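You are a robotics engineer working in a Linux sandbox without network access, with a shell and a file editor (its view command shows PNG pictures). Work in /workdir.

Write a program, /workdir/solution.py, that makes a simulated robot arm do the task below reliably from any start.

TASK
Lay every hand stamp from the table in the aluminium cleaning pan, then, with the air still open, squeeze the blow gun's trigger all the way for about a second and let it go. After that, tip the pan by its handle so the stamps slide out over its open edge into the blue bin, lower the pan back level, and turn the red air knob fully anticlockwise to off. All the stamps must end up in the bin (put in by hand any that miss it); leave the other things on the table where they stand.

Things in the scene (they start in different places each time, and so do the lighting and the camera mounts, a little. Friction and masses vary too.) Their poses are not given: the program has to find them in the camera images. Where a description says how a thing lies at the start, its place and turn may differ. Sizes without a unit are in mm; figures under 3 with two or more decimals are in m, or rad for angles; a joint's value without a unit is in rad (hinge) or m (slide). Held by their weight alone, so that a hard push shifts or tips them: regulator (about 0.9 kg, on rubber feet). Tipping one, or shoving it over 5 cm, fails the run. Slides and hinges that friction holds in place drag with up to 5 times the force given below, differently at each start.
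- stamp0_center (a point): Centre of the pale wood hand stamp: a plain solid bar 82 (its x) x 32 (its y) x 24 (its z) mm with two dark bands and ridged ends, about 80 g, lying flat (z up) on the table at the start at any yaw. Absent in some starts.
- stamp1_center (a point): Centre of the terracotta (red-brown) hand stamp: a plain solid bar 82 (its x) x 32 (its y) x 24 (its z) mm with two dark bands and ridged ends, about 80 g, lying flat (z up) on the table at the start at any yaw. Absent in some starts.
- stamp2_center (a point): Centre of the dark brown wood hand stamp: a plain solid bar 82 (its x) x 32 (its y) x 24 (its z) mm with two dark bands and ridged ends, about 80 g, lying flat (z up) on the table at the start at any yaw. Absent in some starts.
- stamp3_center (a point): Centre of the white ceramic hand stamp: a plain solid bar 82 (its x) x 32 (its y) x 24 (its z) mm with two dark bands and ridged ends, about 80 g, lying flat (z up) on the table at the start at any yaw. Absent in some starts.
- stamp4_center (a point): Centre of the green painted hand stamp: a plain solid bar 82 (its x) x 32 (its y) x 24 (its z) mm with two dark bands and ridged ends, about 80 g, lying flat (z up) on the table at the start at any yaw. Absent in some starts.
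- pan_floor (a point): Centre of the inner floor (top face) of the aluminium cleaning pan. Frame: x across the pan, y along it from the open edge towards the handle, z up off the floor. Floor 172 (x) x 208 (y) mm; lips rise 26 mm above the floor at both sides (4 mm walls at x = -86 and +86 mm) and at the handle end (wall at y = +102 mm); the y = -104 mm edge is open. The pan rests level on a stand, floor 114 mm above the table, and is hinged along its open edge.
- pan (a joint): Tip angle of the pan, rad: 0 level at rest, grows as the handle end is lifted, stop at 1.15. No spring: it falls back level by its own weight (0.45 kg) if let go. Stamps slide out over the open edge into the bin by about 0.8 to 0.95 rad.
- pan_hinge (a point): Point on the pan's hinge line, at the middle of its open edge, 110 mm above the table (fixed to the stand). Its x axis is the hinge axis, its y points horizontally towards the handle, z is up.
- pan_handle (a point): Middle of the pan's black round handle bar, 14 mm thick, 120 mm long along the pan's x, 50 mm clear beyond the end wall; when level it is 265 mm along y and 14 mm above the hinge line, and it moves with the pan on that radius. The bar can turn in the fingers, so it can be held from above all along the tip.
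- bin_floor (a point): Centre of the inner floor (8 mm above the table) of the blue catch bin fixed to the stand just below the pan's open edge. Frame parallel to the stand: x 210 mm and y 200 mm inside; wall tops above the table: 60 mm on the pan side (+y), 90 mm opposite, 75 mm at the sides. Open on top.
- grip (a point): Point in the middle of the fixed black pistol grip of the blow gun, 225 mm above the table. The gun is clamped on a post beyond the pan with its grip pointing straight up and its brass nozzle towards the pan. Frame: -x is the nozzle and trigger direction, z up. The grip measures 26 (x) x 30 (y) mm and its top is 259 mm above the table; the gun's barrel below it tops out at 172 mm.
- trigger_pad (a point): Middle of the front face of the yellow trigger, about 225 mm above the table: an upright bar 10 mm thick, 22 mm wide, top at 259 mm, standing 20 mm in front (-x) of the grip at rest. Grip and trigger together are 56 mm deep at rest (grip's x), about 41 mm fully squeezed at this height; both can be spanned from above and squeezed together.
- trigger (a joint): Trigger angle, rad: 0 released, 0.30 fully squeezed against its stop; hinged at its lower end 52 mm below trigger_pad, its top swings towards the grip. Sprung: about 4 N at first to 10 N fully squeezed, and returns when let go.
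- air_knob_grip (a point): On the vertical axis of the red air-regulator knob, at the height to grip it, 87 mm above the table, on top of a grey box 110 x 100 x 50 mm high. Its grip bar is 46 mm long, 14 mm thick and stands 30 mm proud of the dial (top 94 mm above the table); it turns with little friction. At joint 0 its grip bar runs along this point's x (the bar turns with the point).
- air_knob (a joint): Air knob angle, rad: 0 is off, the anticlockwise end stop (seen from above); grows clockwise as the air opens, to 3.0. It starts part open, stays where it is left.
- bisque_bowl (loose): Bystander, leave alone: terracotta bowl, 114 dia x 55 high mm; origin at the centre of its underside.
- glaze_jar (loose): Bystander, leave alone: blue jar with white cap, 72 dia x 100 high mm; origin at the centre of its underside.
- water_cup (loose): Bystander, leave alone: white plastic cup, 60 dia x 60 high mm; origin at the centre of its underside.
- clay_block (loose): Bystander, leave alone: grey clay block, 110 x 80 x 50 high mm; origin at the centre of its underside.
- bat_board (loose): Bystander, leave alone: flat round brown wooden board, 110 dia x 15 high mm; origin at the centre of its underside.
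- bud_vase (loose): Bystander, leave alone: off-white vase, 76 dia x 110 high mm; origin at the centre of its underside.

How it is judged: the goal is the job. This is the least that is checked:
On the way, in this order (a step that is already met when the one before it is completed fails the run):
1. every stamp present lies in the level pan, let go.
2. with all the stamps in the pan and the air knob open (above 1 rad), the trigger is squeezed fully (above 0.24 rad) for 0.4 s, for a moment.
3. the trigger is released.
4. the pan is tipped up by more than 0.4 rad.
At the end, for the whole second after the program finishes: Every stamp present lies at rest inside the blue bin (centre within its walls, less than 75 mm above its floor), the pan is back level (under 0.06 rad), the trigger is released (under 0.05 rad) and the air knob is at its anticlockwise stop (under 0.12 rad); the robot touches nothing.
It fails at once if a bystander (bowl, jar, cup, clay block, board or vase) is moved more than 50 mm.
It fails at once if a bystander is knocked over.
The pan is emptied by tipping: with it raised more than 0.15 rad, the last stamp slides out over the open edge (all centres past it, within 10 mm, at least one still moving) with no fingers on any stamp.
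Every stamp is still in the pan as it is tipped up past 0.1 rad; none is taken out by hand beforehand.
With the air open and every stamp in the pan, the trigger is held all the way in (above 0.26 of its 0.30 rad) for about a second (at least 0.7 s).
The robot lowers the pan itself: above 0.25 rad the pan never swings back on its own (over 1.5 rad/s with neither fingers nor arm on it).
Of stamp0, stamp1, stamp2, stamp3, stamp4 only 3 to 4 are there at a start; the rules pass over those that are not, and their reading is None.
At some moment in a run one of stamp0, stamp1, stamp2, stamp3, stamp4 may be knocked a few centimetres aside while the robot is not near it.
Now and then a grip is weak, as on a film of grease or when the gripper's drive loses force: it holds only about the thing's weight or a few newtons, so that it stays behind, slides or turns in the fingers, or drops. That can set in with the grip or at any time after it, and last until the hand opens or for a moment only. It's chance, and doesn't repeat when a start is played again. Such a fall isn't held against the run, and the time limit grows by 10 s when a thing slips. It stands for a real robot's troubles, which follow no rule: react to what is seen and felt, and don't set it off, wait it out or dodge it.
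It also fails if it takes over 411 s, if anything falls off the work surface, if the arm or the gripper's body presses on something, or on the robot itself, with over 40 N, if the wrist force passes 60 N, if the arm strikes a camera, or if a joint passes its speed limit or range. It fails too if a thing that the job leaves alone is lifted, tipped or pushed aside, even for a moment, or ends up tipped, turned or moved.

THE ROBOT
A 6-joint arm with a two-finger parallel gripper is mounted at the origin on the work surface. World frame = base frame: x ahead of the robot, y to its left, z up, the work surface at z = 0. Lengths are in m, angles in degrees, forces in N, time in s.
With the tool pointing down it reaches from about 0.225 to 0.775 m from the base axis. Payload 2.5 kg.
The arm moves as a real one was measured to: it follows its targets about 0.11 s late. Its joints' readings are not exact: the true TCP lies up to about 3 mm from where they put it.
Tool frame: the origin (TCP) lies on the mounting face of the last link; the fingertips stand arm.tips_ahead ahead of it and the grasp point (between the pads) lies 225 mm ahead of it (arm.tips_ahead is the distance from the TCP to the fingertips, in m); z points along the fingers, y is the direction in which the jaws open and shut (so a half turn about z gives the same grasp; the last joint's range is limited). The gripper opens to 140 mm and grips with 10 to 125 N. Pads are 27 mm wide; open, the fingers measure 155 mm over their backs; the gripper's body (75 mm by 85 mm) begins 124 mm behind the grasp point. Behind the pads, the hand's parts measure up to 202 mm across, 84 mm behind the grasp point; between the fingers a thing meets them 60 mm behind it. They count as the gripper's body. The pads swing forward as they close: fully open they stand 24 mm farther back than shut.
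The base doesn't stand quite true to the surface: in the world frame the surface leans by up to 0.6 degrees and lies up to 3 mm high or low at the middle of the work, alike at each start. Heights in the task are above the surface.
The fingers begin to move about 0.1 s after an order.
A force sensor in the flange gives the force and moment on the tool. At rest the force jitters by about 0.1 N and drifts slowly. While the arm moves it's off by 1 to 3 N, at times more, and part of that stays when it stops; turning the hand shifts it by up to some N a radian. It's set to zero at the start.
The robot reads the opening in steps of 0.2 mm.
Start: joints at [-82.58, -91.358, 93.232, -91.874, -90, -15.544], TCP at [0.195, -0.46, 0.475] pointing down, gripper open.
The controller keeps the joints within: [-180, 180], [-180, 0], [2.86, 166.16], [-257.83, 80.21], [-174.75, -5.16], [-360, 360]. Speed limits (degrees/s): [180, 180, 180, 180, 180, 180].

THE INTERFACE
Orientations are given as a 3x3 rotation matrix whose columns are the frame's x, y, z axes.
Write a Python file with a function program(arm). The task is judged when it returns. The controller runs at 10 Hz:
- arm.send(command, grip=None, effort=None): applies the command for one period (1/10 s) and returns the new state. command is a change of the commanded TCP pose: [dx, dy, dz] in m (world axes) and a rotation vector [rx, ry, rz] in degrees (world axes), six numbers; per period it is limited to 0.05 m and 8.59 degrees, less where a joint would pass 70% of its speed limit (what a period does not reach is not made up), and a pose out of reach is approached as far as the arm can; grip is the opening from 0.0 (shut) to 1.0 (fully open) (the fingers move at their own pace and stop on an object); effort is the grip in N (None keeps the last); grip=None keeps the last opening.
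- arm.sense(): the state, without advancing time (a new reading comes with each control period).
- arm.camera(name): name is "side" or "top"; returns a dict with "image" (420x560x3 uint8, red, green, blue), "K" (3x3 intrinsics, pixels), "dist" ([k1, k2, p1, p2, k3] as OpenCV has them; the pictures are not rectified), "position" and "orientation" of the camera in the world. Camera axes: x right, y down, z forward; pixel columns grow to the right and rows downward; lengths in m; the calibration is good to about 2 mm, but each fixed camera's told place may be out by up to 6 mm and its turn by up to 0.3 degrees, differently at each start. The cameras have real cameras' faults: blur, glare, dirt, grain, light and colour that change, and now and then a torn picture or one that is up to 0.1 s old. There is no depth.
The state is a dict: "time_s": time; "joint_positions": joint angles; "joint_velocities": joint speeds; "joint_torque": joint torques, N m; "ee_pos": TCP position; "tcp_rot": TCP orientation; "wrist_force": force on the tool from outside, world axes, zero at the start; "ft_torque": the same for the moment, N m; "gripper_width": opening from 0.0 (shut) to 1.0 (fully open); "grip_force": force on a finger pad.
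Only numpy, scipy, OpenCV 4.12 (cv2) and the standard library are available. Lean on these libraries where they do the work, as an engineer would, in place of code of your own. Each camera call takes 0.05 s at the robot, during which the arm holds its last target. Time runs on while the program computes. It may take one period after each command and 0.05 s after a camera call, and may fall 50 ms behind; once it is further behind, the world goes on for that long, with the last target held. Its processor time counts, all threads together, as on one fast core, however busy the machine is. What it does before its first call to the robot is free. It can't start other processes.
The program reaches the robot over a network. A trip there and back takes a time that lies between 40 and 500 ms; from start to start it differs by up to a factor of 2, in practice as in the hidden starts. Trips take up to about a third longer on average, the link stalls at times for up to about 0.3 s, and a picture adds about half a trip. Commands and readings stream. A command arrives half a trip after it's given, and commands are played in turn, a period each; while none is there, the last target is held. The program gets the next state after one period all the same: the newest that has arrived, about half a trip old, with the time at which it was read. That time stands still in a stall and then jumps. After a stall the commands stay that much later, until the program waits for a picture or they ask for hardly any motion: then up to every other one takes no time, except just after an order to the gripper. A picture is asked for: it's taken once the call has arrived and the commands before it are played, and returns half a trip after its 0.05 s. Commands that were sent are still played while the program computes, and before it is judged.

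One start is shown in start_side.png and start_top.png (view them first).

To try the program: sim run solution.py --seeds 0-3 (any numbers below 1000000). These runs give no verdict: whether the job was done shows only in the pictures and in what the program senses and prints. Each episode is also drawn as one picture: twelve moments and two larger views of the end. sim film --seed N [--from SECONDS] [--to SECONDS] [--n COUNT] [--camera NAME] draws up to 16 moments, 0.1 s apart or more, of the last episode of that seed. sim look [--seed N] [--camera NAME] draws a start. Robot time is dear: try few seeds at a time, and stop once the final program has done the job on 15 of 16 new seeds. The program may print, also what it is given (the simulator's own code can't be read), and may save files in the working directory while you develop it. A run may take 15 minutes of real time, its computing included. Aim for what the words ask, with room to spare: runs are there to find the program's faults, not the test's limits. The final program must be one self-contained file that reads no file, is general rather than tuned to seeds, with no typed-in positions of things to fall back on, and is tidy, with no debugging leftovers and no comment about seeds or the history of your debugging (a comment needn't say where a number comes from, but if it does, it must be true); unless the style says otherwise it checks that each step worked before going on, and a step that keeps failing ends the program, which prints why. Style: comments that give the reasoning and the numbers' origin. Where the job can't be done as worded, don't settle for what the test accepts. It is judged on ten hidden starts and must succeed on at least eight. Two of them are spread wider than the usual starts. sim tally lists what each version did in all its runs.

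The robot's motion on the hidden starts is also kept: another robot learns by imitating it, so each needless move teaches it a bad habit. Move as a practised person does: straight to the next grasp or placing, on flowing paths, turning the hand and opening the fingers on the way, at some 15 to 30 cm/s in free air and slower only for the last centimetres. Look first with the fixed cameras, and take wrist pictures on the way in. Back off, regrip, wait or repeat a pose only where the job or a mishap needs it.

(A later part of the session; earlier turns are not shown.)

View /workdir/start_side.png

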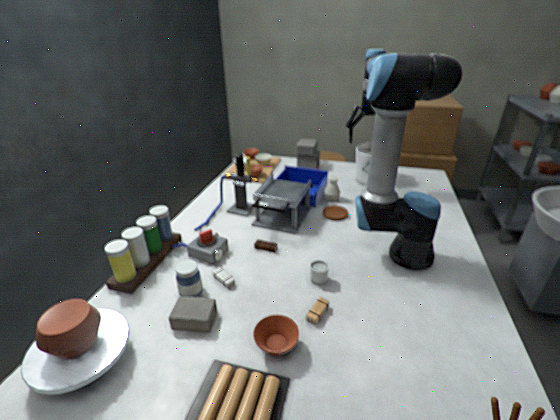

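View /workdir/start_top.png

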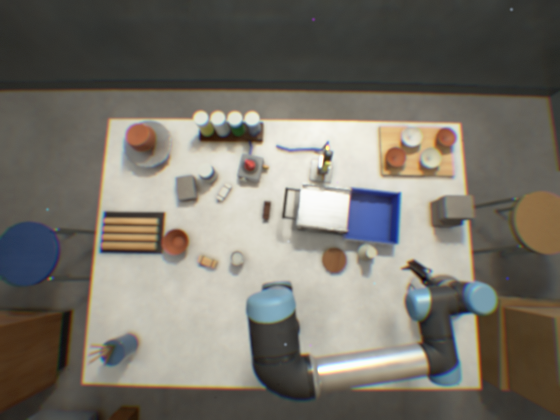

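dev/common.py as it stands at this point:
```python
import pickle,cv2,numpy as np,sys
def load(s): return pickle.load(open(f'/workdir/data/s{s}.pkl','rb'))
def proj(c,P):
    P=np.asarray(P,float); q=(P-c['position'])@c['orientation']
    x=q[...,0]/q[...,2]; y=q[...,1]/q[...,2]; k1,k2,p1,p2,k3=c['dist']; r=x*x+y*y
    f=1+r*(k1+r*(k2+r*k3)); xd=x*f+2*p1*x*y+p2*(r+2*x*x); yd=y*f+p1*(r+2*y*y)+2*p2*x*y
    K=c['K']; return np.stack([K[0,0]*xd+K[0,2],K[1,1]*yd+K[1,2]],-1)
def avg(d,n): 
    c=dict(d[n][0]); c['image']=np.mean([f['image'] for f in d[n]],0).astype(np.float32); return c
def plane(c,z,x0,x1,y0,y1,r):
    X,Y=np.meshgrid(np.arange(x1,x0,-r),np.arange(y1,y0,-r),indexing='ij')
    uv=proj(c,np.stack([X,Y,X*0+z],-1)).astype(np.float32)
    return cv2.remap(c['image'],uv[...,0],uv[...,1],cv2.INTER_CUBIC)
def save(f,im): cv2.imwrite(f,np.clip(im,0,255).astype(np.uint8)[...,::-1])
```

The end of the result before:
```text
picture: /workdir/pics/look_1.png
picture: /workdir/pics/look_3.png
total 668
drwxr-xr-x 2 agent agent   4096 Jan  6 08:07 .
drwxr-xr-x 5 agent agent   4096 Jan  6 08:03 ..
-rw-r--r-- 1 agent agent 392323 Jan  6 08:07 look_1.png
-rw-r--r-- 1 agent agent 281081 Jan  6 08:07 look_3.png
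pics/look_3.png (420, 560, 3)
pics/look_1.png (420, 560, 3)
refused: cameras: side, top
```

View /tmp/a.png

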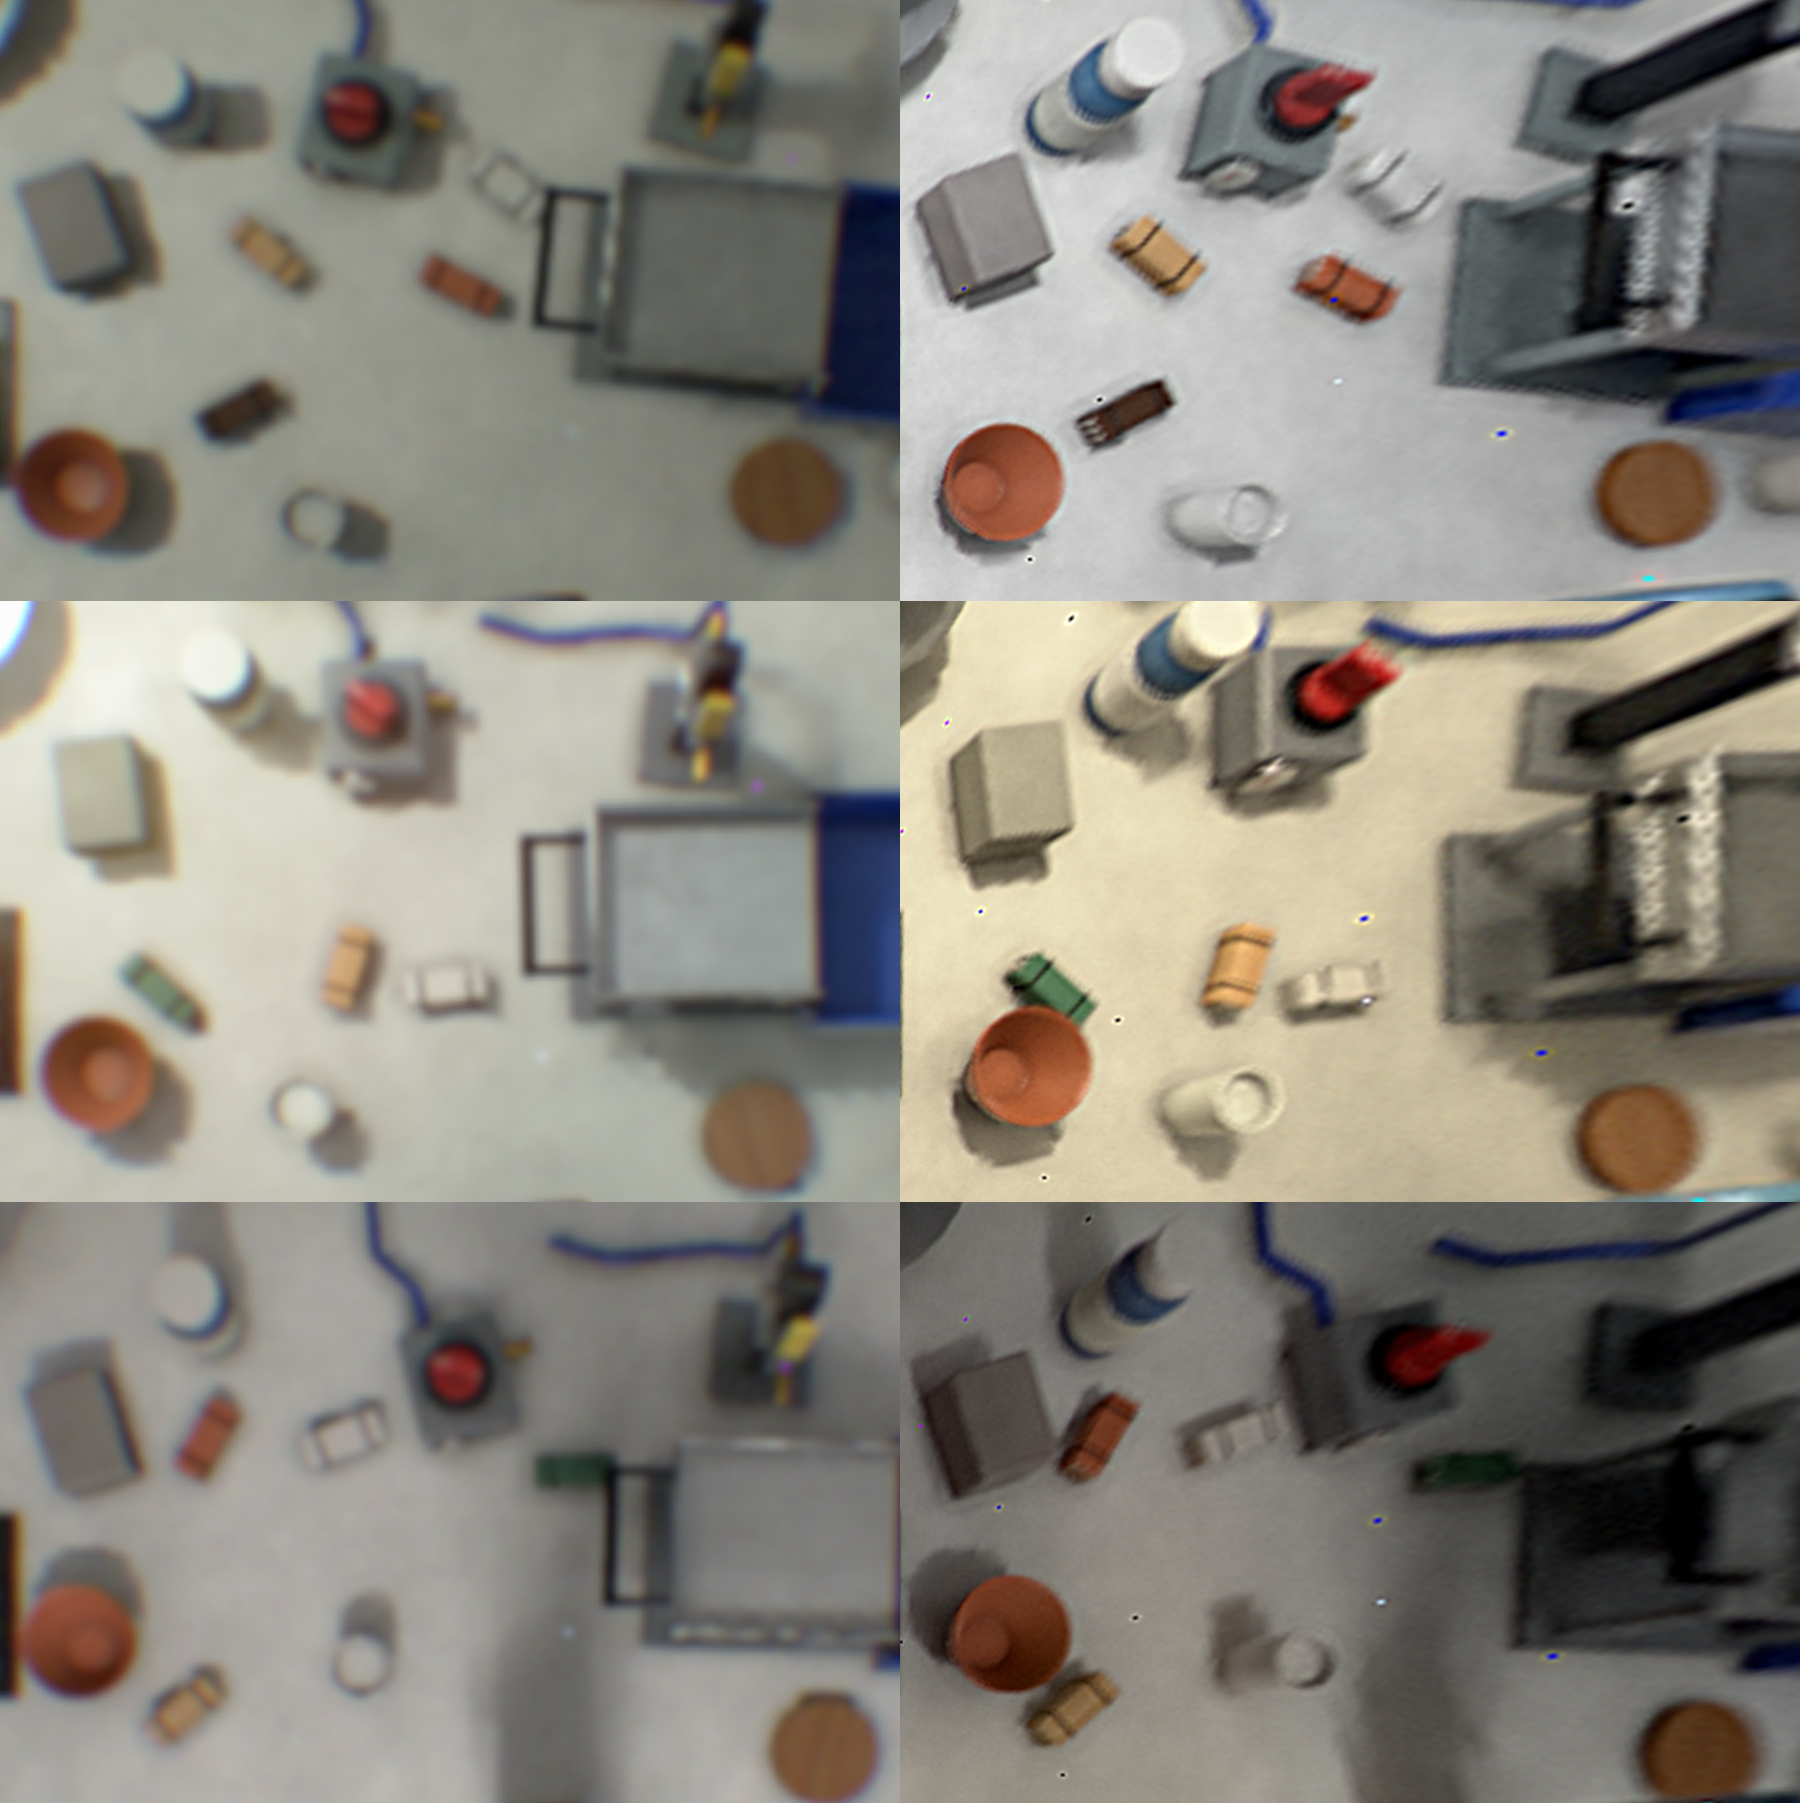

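```bash
cd /workdir/dev; cat > v2.py <<'E'
from common import *
def crop(s,n,P,w,h,k):
    c=avg(load(s),n); u,v=proj(c,P).astype(int); im=c['image'][v-h:v+h,u-w:u+w]
    im=(im/np.percentile(im,98)).clip(0,1)**.7*255
    return cv2.resize(im,None,fx=k,fy=k,interpolation=cv2.INTER_CUBIC)
save('/tmp/a.png',np.vstack([np.hstack([crop(s,'side',[.55,-.12,.1],62,52,5) for s in r]) for r in ((1,3,5),(7,12,21),(14,20,23))]))
save('/tmp/b.png',np.vstack([np.hstack([crop(s,'top',[.55,-.18,.1],77,65,4) for s in r]) for r in ((1,3,5),(7,12,21),(14,20,23))]))
save('/tmp/c.png',np.vstack([np.hstack([crop(s,'side',[.66,.2,.05],40,30,6) for s in r]) for r in ((1,2,3,5),(7,12,21,13),(14,20,23,15),(16,17,18,19))]))
E
python3 v2.py
```

View /tmp/a.png

View /tmp/b.png

View /tmp/c.png

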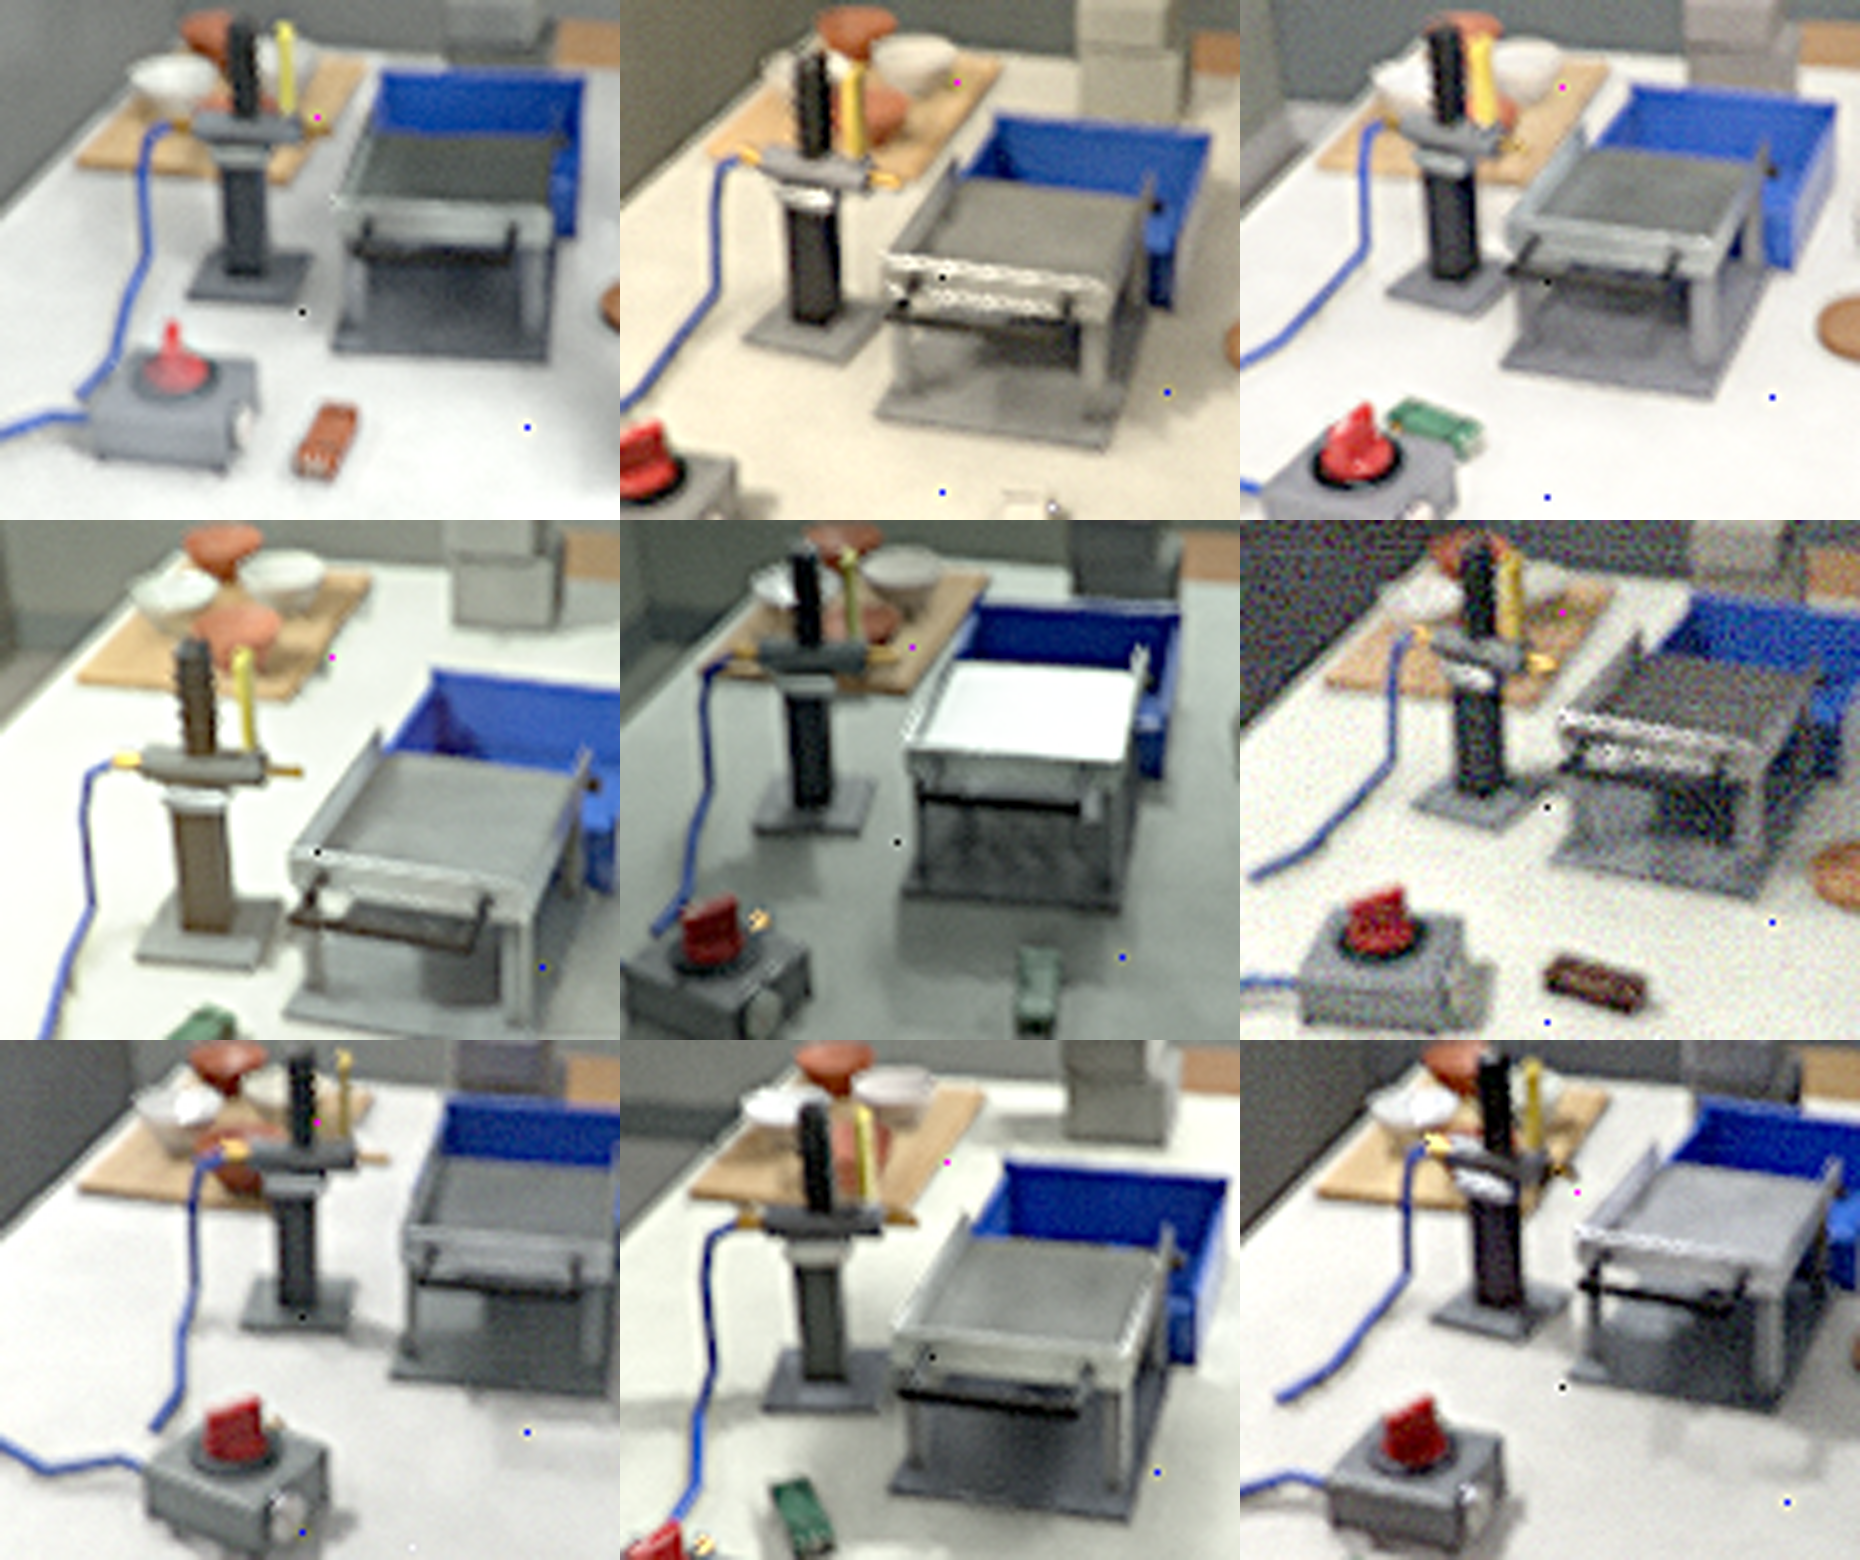

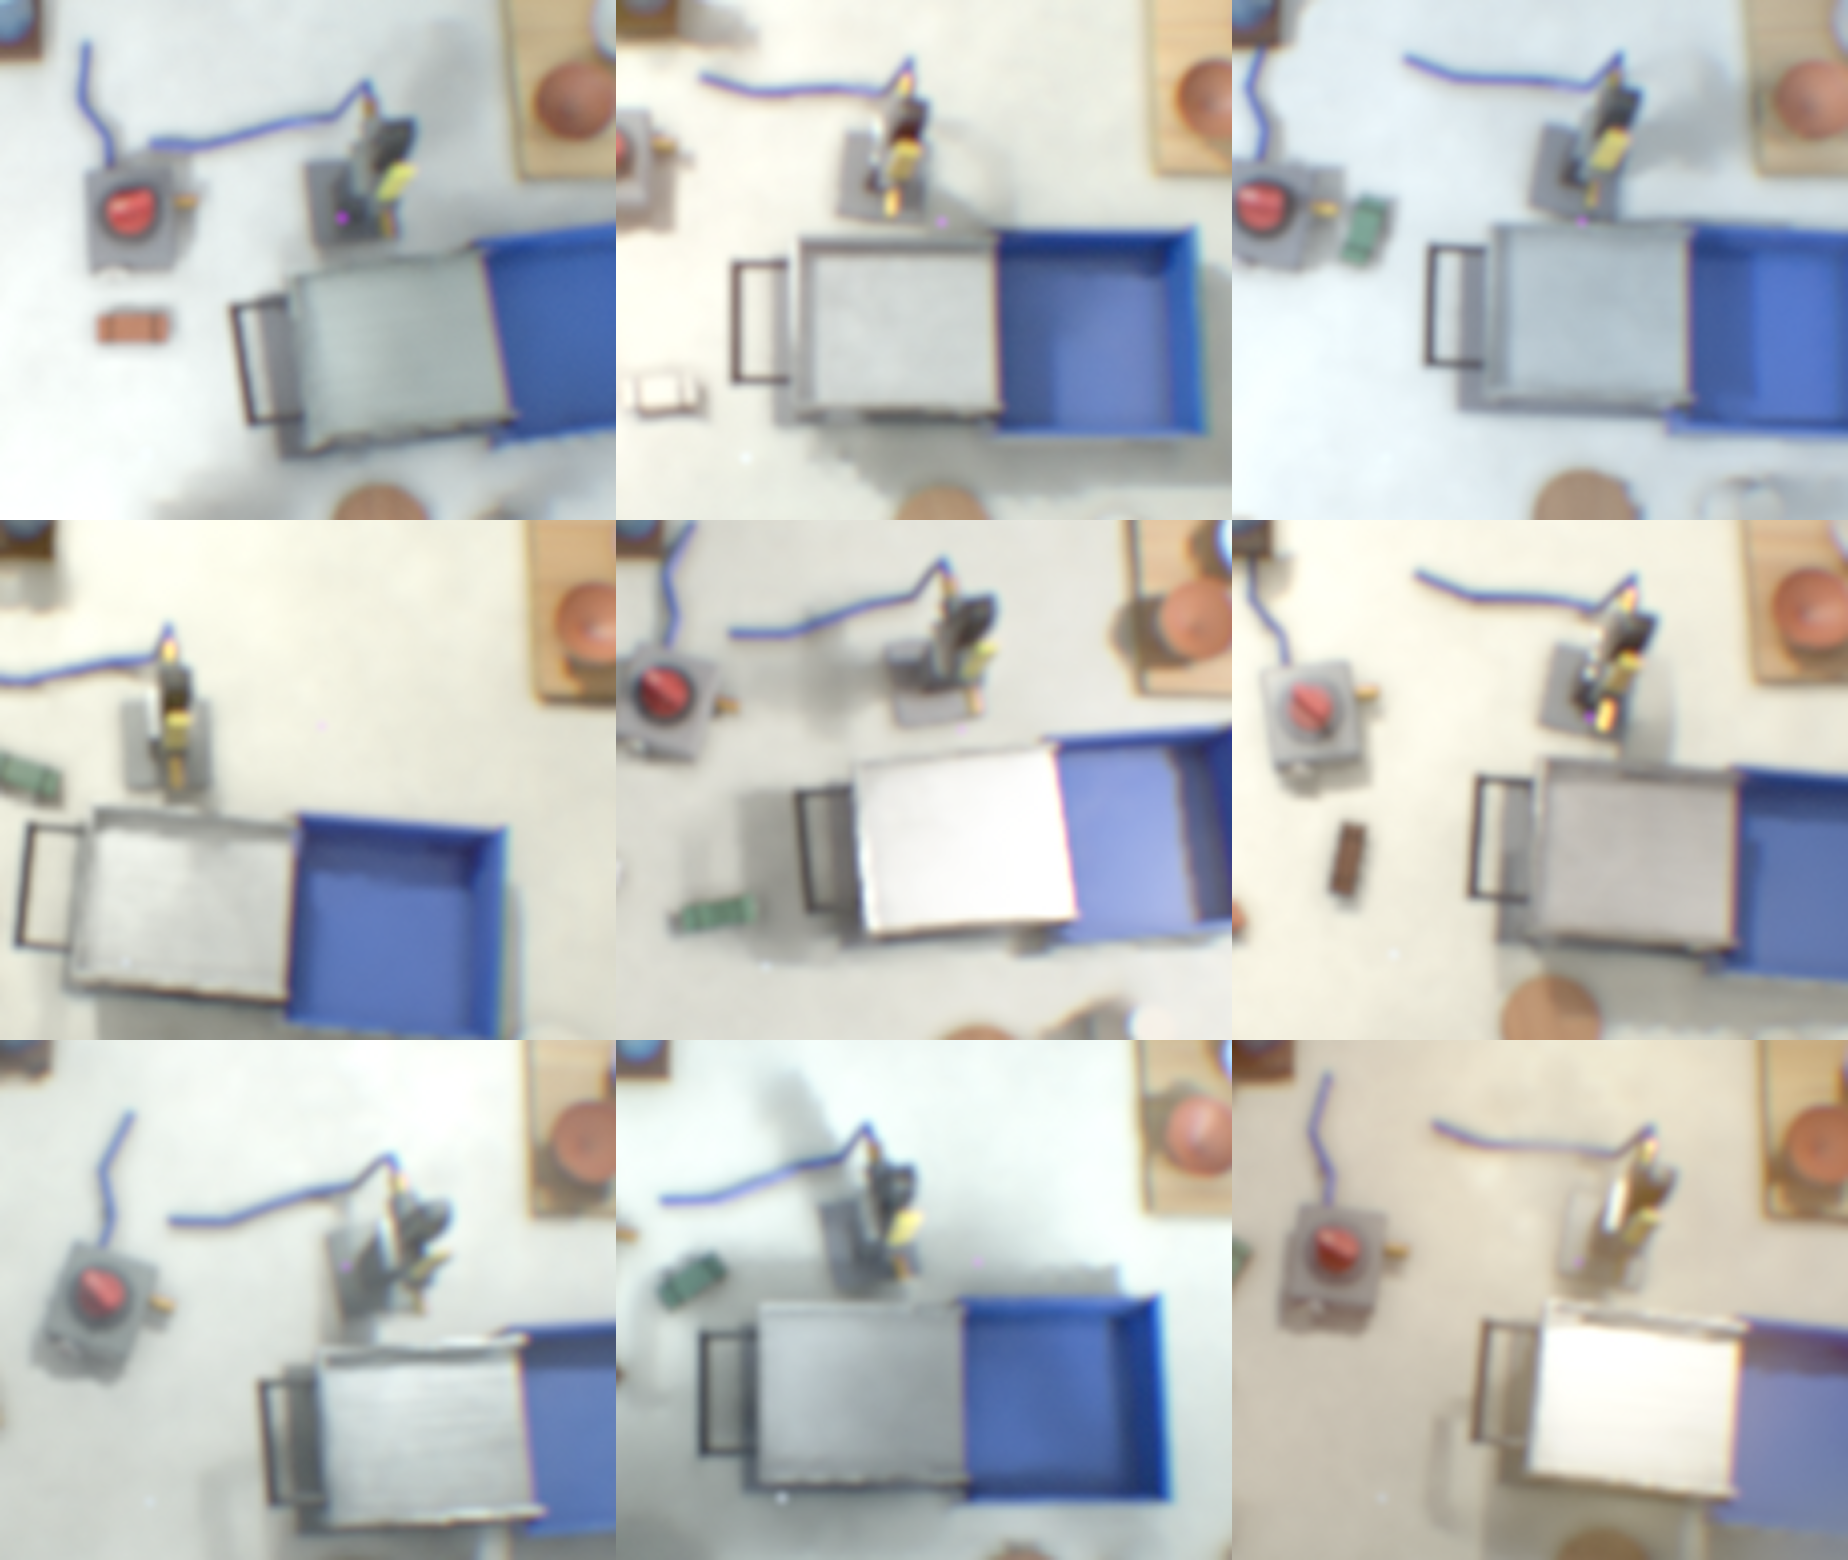

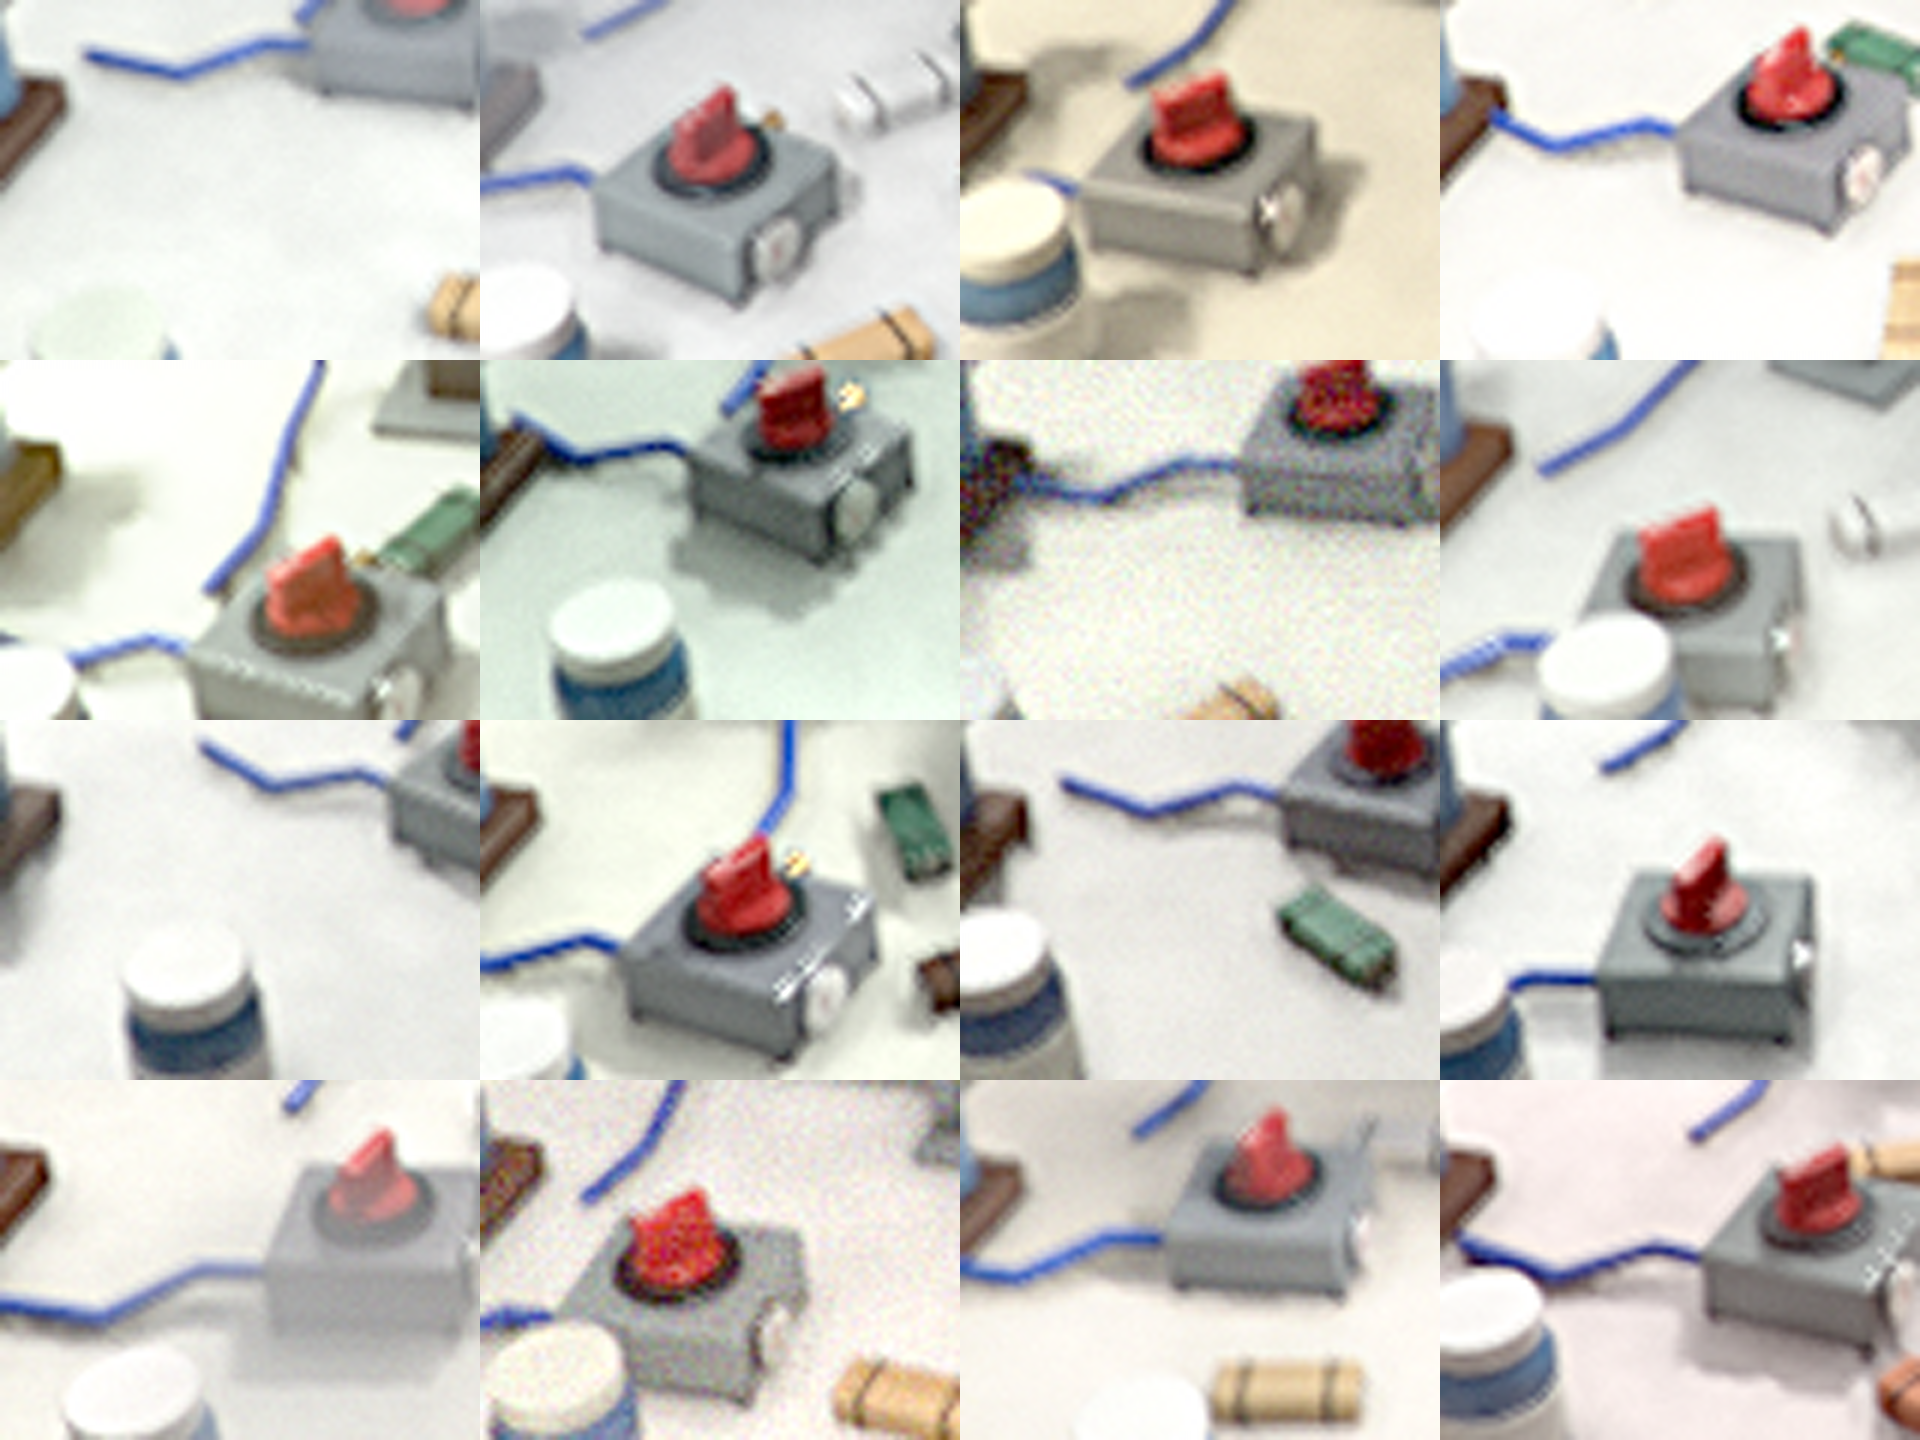

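```bash
cd /workdir/dev; cat > vis.py <<'E'
import cv2
import numpy as np
from scipy import ndimage

MM = 1e-3

def rot_z(a):
    c, s = np.cos(a), np.sin(a)
    return np.array([[c, -s, 0], [s, c, 0], [0, 0, 1.0]])

def wrap(a, period=2*np.pi):
    return (a + period/2) % period - period/2

class Part:
    """Convex solid between two rings of corners (mm)."""
    def __init__(self, lower, upper, paint, faces=None):
        n = len(lower)
        self.corners = np.vstack([lower, upper]) * MM
        self.paint = paint
        self.faces = [np.array([i, (i+1) % n, n+(i+1) % n, n+i]) for i in range(n)] + [np.arange(n, 2*n), np.arange(n)]
        self.shade = [i*4//n for i in range(n)] + [4, 5]
        if faces is not None:
            self.faces, self.shade = [self.faces[i] for i in faces], [self.shade[i] for i in faces]
        self.middles = np.array([self.corners[f].mean(0) for f in self.faces])
        normals = np.array([np.cross(*(self.corners[f[1:3]] - self.corners[f[0]])) for f in self.faces])
        self.normals = normals * np.sign(np.sum(normals*(self.middles - self.corners.mean(0)), 1))[:, None]

def box(x0, x1, y0, y1, z0, z1, paint, faces=None, turn=0.0):
    ring = [(x0, y0), (x1, y0), (x1, y1), (x0, y1)]
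    return Part(*(np.array([(x, y, z) for x, y in ring]) @ rot_z(turn).T for z in (z0, z1)), paint, faces)

def rod(a, b, radius, paint, end_radius=None, n=8):
    a, b = np.array(a, float), np.array(b, float)
    u, v = np.linalg.svd((b-a)[None])[2][1:]
    t = (np.arange(n)[:, None] + .5) * 2*np.pi/n
    ring = (np.cos(t)*u + np.sin(t)*v) * 2/(1+np.cos(np.pi/n))
    return Part(a + radius*ring, b + (end_radius or radius)*ring, paint)

def drum(r, z0, z1, paint, top_r=None):
    return rod((0, 0, z0), (0, 0, z1), r, paint, top_r, 16)

class View:
    BLUR = {'top': 1.2, 'side': 0.8}
    def __init__(self, name, shots):
        s = shots[0]
        self.name, self.K, self.dist = name, s['K'], s['dist']
        self.eye, self.R = s['position'], s['orientation']
        image = np.median([x['image'] for x in shots], 0).astype(np.float32)
        smooth = cv2.medianBlur(image, 3)
        if name == 'side':
            # stuck pixels
            ring = np.ones((3, 3), np.uint8); ring[1, 1] = 0
            image = np.clip(image, cv2.erode(image, ring), cv2.dilate(image, ring))
        image = cv2.GaussianBlur(image, (0, 0), 0.5)
        maps = cv2.initUndistortRectifyMap(self.K, self.dist, None, self.K, image.shape[1::-1], cv2.CV_32FC1)
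        self.image = cv2.remap(image, *maps, cv2.INTER_CUBIC)
        table = self.plane(0.0)[::4, ::4].reshape(-1, 3)
        self.image /= np.percentile(table, 65, axis=0).astype(np.float32)
        self.image = np.clip(self.image, 0, 1.5)
    def project(self, p):
        q = (p - self.eye) @ self.R @ self.K.T
        return q[..., :2] / q[..., 2:]
    def plane(self, z, image=None):
        H = self.K @ self.R.T @ np.column_stack([(0, CELL, 0), (CELL, 0, 0), np.array([*AREA[0], z]) - self.eye])
        return cv2.warpPerspective(self.image if image is None else image, H, SHAPE[::-1], flags=cv2.INTER_LINEAR | cv2.WARP_INVERSE_MAP, borderMode=cv2.BORDER_REPLICATE)

CELL = 0.003
AREA = np.array([[0.12, -0.66], [0.84, 0.66]])
SHAPE = tuple(np.round((AREA[1]-AREA[0])/CELL).astype(int))
GRID = AREA[0] + CELL*np.stack(np.mgrid[:SHAPE[0], :SHAPE[1]], -1)
FINE = 4

def paint_labels(view, parts, origin, yaw, corner, shape, paints):
    R = rot_z(yaw)
    eye = (view.eye - origin) @ R
    labels = np.zeros((shape[0]*FINE, shape[1]*FINE), np.uint8)
    for part in parts:
        uv = view.project(part.corners @ R.T + origin)
        uv = np.round(((uv - corner + .5)*FINE - .5)*16).astype(np.int32)
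        base = 1 + 6*paints.index(part.paint)
        for i in np.flatnonzero(np.sum((eye - part.middles)*part.normals, 1) > 0):
            cv2.fillConvexPoly(labels, uv[part.faces[i]], base + part.shade[i], cv2.LINE_8, 4)
    return labels

class Window:
    """Pixels round one thing in one view"""
    def __init__(self, view, parts, origin, yaw, margin=4, hidden=None):
        self.view = view
        self.paints = sorted({p.paint for p in parts})
        uv = view.project(np.vstack([p.corners for p in parts]) @ rot_z(yaw).T + origin)
        self.corner = np.clip(uv.min(0).astype(int) - margin - 1, 0, np.array(view.image.shape[1::-1]) - 2)
        u1, v1 = np.maximum(uv.max(0).astype(int) + margin + 3, self.corner + 2)
        cut = np.s_[self.corner[1]:v1, self.corner[0]:u1]
        self.patch = view.image[cut]
        self.shape = self.patch.shape[:2]
        labels = self.labels(parts, origin, yaw)
        self.inside = cv2.dilate((labels[::FINE, ::FINE] > 0).astype(np.uint8), cv2.getStructuringElement(cv2.MORPH_ELLIPSE, (2*margin+1,)*2)) > 0
        if hidden is not None:
            self.inside &= ~hidden[cut]
        self.seen = self.patch[self.inside]
        v, u = np.nonzero(self.inside)
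        hats = [np.maximum(0, 1 - np.abs(c[:, None]/(n-1)*k - np.arange(k+1))) for c, n in ((u, self.shape[1]), (v, self.shape[0])) for k in [int(np.clip(round(n/14), 1, 5))]]
        self.hats = (hats[0][:, :, None]*hats[1][:, None, :]).reshape(len(u), hats[0].shape[1]*hats[1].shape[1]).astype(np.float32)
        self.weight = np.ones(len(u), np.float32)
    def labels(self, parts, origin, yaw):
        return paint_labels(self.view, parts, origin, yaw, self.corner, self.shape, self.paints)
    def soften(self, fine):
        return cv2.GaussianBlur(cv2.resize(fine, self.shape[::-1], interpolation=cv2.INTER_AREA), (0, 0), View.BLUR[self.view.name])
    def solve(self, labels):
        n = 1 + 6*len(self.paints)
        h, w = self.shape
        cell = (np.arange(h*FINE)//FINE*w)[:, None] + np.arange(w*FINE)//FINE
        cover = np.bincount((cell*n + labels).ravel(), minlength=h*w*n).reshape(h, w, n).astype(np.float32)/FINE**2
        used = np.flatnonzero(cover.any((0, 1)) | (np.arange(n) == 0))
        cover = cv2.GaussianBlur(np.ascontiguousarray(cover[..., used]), (0, 0), View.BLUR[self.view.name]).reshape(h, w, -1)[self.inside]
        A = np.hstack([cover[:, 1:], cover[:, :1]*self.hats])
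        group = np.r_[(used[1:]-1)//6, np.full(self.hats.shape[1], -1)]
        same = group[:, None] == group
        tie = 0.25*(np.eye(len(group)) - same/same.sum(1)) + 0.01*np.eye(len(group))
        Aw = A*self.weight[:, None]
        self.normal = np.linalg.inv(Aw.T @ A + tie)
        colours = self.normal @ (Aw.T @ self.seen + 0.005)
        self.A = A
        self.palette = np.zeros((256, 1, 3), np.float32)
        self.palette[used[1:], 0] = colours[:len(used)-1]
        self.ground = (self.hats @ colours[len(used)-1:]).astype(np.float32)
        self.error = self.seen - A @ colours
        area = A.sum(0) + 1e-6
        self.colour = {p: np.average(colours[group == i], 0, area[group == i]) for i, p in enumerate(self.paints) if (group == i).any()}
        self.area = cover[:, 1:].sum()
        e2 = np.mean(self.error**2, 1)/SPREAD**2
        self.weight = (1/(1+e2)).astype(np.float32)
        return np.sum(np.log1p(e2))
    def predict(self, labels):
        palette = np.concatenate([self.palette, np.zeros((256, 1, 1), np.float32)], 2)[:, 0]
        palette[0, 3] = 1
        out = self.soften(np.take(palette, labels, 0))[self.inside]
        return out[:, :3] + out[:, 3:]*self.ground
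    def blank_cost(self):
        w = np.ones(len(self.seen), np.float32)
        for _ in range(3):
            Aw = self.hats*w[:, None]
            e = self.seen - self.hats @ np.linalg.solve(Aw.T @ self.hats + 1e-3*np.eye(Aw.shape[1]), Aw.T @ self.seen)
            e2 = np.mean(e**2, 1)/SPREAD**2
            w = 1/(1+e2)
        return np.sum(np.log1p(e2))

SPREAD = 0.08

def fit_view(view, parts, pose, z=0.0, turn=True, hidden=None, rounds=8):
    """Gauss-Newton in one view"""
    pose = np.array(pose, float)
    size = max(np.abs(p.corners[:, :2]).max() for p in parts)
    steps = np.diag([.002, .002, .003/size])[:3 if turn else 2]
    win = Window(view, parts, np.r_[pose[:2], z], pose[2], hidden=hidden)
    draw = lambda p: win.labels(parts, np.r_[p[:2], z], p[2])
    for _ in range(rounds):
        win.solve(draw(pose))
        J = np.stack([(win.predict(draw(pose+s)) - win.predict(draw(pose-s)))/2 for s in steps])
        J = J - win.A @ (win.normal @ ((win.A.T*win.weight) @ J))
        Jw = (J*win.weight[:, None]).reshape(len(J), -1)
        H = Jw @ J.reshape(len(J), -1).T
        move = np.clip(1.4*np.linalg.solve(H + 1e-3*np.eye(len(J)), Jw @ win.error.ravel()), -2.5, 2.5)
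        pose += move @ steps
        if np.abs(move).max() < .15: break
    win.cost = win.solve(draw(pose))
    return pose, win

# ---- coarse
def edge_field(view, z):
    m = cv2.GaussianBlur(np.sqrt(view.plane(z) + .05), (0, 0), 0.8)
    gx, gy = cv2.Sobel(m, -1, 0, 1, scale=1/8), cv2.Sobel(m, -1, 1, 0, scale=1/8)
    xx, yy, xy = (cv2.transform(a, np.full((1, 3), 1/3)) for a in (gx*gx, gy*gy, gx*gy))
    norm = xx + yy + 0.012**2
    return (xx-yy)/norm, 2*xy/norm

def outline_score(field, points, normals):
    r = int(np.abs(points).max()/CELL) + 2
    out = 0
    for f, value in zip(field, (np.cos(2*normals), np.sin(2*normals))):
        k = np.zeros((2*r+1,)*2, np.float32)
        np.add.at(k, tuple(np.round(points/CELL).astype(int).T + r), value/len(points))
        out = out + cv2.filter2D(f, -1, k)
    return out

def circle(r):
    t = np.linspace(0, 2*np.pi, 120, endpoint=False)
    return r*np.c_[np.cos(t), np.sin(t)], t

def lines(segments, yaw):
    pts, nor = [], []
    for x0, y0, x1, y1 in segments:
        n = int(np.hypot(x1-x0, y1-y0)/2)
        pts.append(np.linspace((x0, y0), (x1, y1), n)*MM)
        nor += [np.arctan2(y1-y0, x1-x0) + np.pi/2 + yaw]*n
    return np.vstack(pts) @ rot_z(yaw)[:2, :2].T, np.array(nor)

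def rectangle(a, b):
    return [(-a, -b, a, -b), (a, -b, a, b), (a, b, -a, b), (-a, b, -a, -b)]

def peaks(score, count, apart=0.03):
    score = score.copy(); out = []
    for _ in range(count):
        i = np.unravel_index(np.argmax(score), score.shape)
        out.append((i, score[i]))
        score[np.hypot(*(GRID - GRID[i]).transpose(2, 0, 1)) < apart] = -np.inf
    return out

def loosen(m):
    return cv2.GaussianBlur(cv2.dilate(m, np.ones((3, 3), np.uint8)), (0, 0), 1)
E
cat > t1.py <<'E'
from common import *
from vis import *
import time
def views(s):
    d=load(s); return [View(n,d[n]) for n in ('top','side')]
if __name__=='__main__':
  for s in range(24):
    t=time.time();V=views(s); o=f'{s} '
    for name,z,r in (('bowl',.055,.056),('jar',.1,.036),('cup',.06,.029),('board',.015,.055)):
        sc=[outline_score(edge_field(v,z),*circle(r)) for v in V]
        P=peaks(sum(loosen(a) for a in sc)/2,2)
        o+=f'| {name} '+' '.join(f'({GRID[i][0]:.2f},{GRID[i][1]:.2f}){q:.2f}' for i,q in P)
    print(o,round(time.time()-t,2))
E
python3 t1.py
```

```text
0 | bowl (0.35,0.46)0.77 (0.26,-0.21)0.41| jar (0.63,0.38)0.51 (0.83,0.35)0.41| cup (0.63,0.12)0.53 (0.65,0.33)0.49| board (0.26,-0.21)0.79 (0.36,0.43)0.60 0.4
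1 | bowl (0.31,0.42)0.86 (0.61,-0.01)0.49| jar (0.61,0.00)0.49 (0.30,0.43)0.39| cup (0.62,0.01)0.65 (0.26,0.22)0.55| board (0.28,-0.25)0.89 (0.31,0.43)0.50 0.35
2 | bowl (0.31,0.47)0.83 (0.57,0.46)0.49| jar (0.28,0.53)0.40 (0.31,-0.25)0.37| cup (0.67,0.19)0.70 (0.28,0.24)0.53| board (0.31,-0.23)0.82 (0.32,0.44)0.61 0.36
3 | bowl (0.33,0.44)0.85 (0.67,0.15)0.52| jar (0.71,0.32)0.51 (0.65,0.23)0.43| cup (0.67,0.17)0.67 (0.29,0.25)0.55| board (0.26,-0.20)0.77 (0.29,0.43)0.52 0.35
4 | bowl (0.37,0.44)0.91 (0.14,-0.56)0.43| jar (0.70,0.36)0.58 (0.36,0.44)0.41| cup (0.57,0.19)0.68 (0.25,0.19)0.57| board (0.18,-0.29)0.57 (0.38,0.44)0.57 0.37
5 | bowl (0.27,0.43)0.86 (0.61,0.10)0.45| jar (0.83,0.34)0.39 (0.58,0.01)0.37| cup (0.63,0.12)0.69 (0.26,0.19)0.41| board (0.29,-0.22)0.80 (0.28,0.40)0.71 0.36
6 | bowl (0.36,0.46)0.83 (0.26,-0.26)0.56| jar (0.60,0.09)0.43 (0.24,-0.24)0.43| cup (0.62,0.09)0.74 (0.33,0.19)0.59| board (0.26,-0.27)0.85 (0.36,0.46)0.53 0.35
7 | bowl (0.34,0.44)0.89 (0.17,-0.28)0.49| jar (0.58,0.24)0.41 (0.52,0.23)0.41| cup (0.59,0.25)0.69 (0.33,0.19)0.51| board (0.34,0.44)0.54 (0.35,0.41)0.46 0.36
8 | bowl (0.40,0.45)0.90 (0.30,-0.23)0.53| jar (0.61,0.12)0.45 (0.63,0.07)0.41| cup (0.64,0.08)0.74 (0.64,0.36)0.56| board (0.30,-0.24)0.92 (0.40,0.46)0.64 0.36
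9 | bowl (0.34,0.42)0.78 (0.34,-0.21)0.47| jar (0.64,0.16)0.44 (0.61,0.23)0.41| cup (0.64,0.17)0.65 (0.34,0.40)0.40| board (0.33,-0.20)0.70 (0.35,0.39)0.64 0.34
10 | bowl (0.31,0.41)0.88 (0.58,0.26)0.47| jar (0.75,0.35)0.62 (0.59,0.25)0.43| cup (0.59,0.26)0.62 (0.79,0.30)0.45| board (0.32,0.42)0.58 (0.32,0.39)0.57 0.36
11 | bowl (0.33,0.48)0.82 (0.27,-0.17)0.41| jar (0.67,0.29)0.41 (0.61,0.14)0.40| cup (0.64,0.14)0.64 (0.68,0.31)0.39| board (0.27,-0.24)0.67 (0.32,0.49)0.48 0.34
12 | bowl (0.31,0.48)0.84 (0.25,-0.23)0.44| jar (0.65,0.33)0.59 (0.64,0.10)0.52| cup (0.66,0.10)0.67 (0.29,0.19)0.62| board (0.25,-0.24)0.75 (0.31,0.49)0.49 0.34
13 | bowl (0.31,0.45)0.78 (0.64,0.22)0.53| jar (0.62,0.35)0.48 (0.61,0.29)0.44| cup (0.65,0.24)0.65 (0.34,0.24)0.51| board (0.27,-0.22)0.88 (0.31,0.42)0.68 0.33
14 | bowl (0.26,0.49)0.85 (0.55,0.02)0.48| jar (0.45,-0.15)0.43 (0.55,0.05)0.40| cup (0.56,0.05)0.61 (0.27,0.19)0.58| board (0.23,-0.24)0.62 (0.25,0.51)0.55 0.33
15 | bowl (0.32,0.43)0.91 (0.26,-0.20)0.55| jar (0.72,0.35)0.47 (0.25,-0.19)0.37| cup (0.30,0.23)0.61 (0.65,0.21)0.56| board (0.26,-0.21)0.88 (0.32,0.44)0.56 0.29
16 | bowl (0.39,0.45)0.88 (0.26,-0.23)0.49| jar (0.63,0.35)0.54 (0.58,0.14)0.46| cup (0.64,0.37)0.59 (0.60,0.14)0.58| board (0.26,-0.23)0.87 (0.39,0.46)0.52 0.24
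17 | bowl (0.27,0.47)0.82 (0.67,0.20)0.48| jar (0.67,0.36)0.46 (0.65,0.23)0.43| cup (0.67,0.22)0.68 (0.27,0.22)0.54| board (0.26,-0.27)0.82 (0.28,0.44)0.64 0.21
18 | bowl (0.35,0.42)0.87 (0.66,0.10)0.41| jar (0.64,0.11)0.44 (0.62,0.18)0.43| cup (0.66,0.13)0.69 (0.64,-0.16)0.45| board (0.26,-0.23)0.76 (0.35,0.43)0.53 0.19
19 | bowl (0.36,0.48)0.88 (0.58,0.15)0.46| jar (0.72,0.32)0.58 (0.35,0.49)0.40| cup (0.61,0.14)0.63 (0.26,0.20)0.59| board (0.26,-0.19)0.70 (0.37,0.46)0.52 0.2
20 | bowl (0.26,0.46)0.91 (0.24,-0.28)0.47| jar (0.68,0.37)0.60 (0.59,-0.11)0.42| cup (0.64,0.22)0.71 (0.69,0.39)0.62| board (0.24,-0.29)0.72 (0.26,0.47)0.59 0.19
21 | bowl (0.27,0.42)0.86 (0.62,0.06)0.48| jar (0.70,0.40)0.47 (0.27,0.43)0.38| cup (0.63,0.07)0.61 (0.28,0.23)0.53| board (0.29,-0.18)0.69 (0.27,0.43)0.56 0.21
22 | bowl (0.31,0.45)0.89 (0.66,0.12)0.46| jar (0.69,0.36)0.55 (0.43,0.43)0.39| cup (0.66,0.14)0.64 (0.30,0.20)0.45| board (0.29,-0.21)0.78 (0.32,0.45)0.51 0.2
23 | bowl (0.33,0.45)0.89 (0.61,0.02)0.48| jar (0.72,0.32)0.63 (0.23,-0.24)0.37| cup (0.61,0.05)0.64 (0.32,0.18)0.61| board (0.26,-0.25)0.77 (0.33,0.46)0.56 0.19
```

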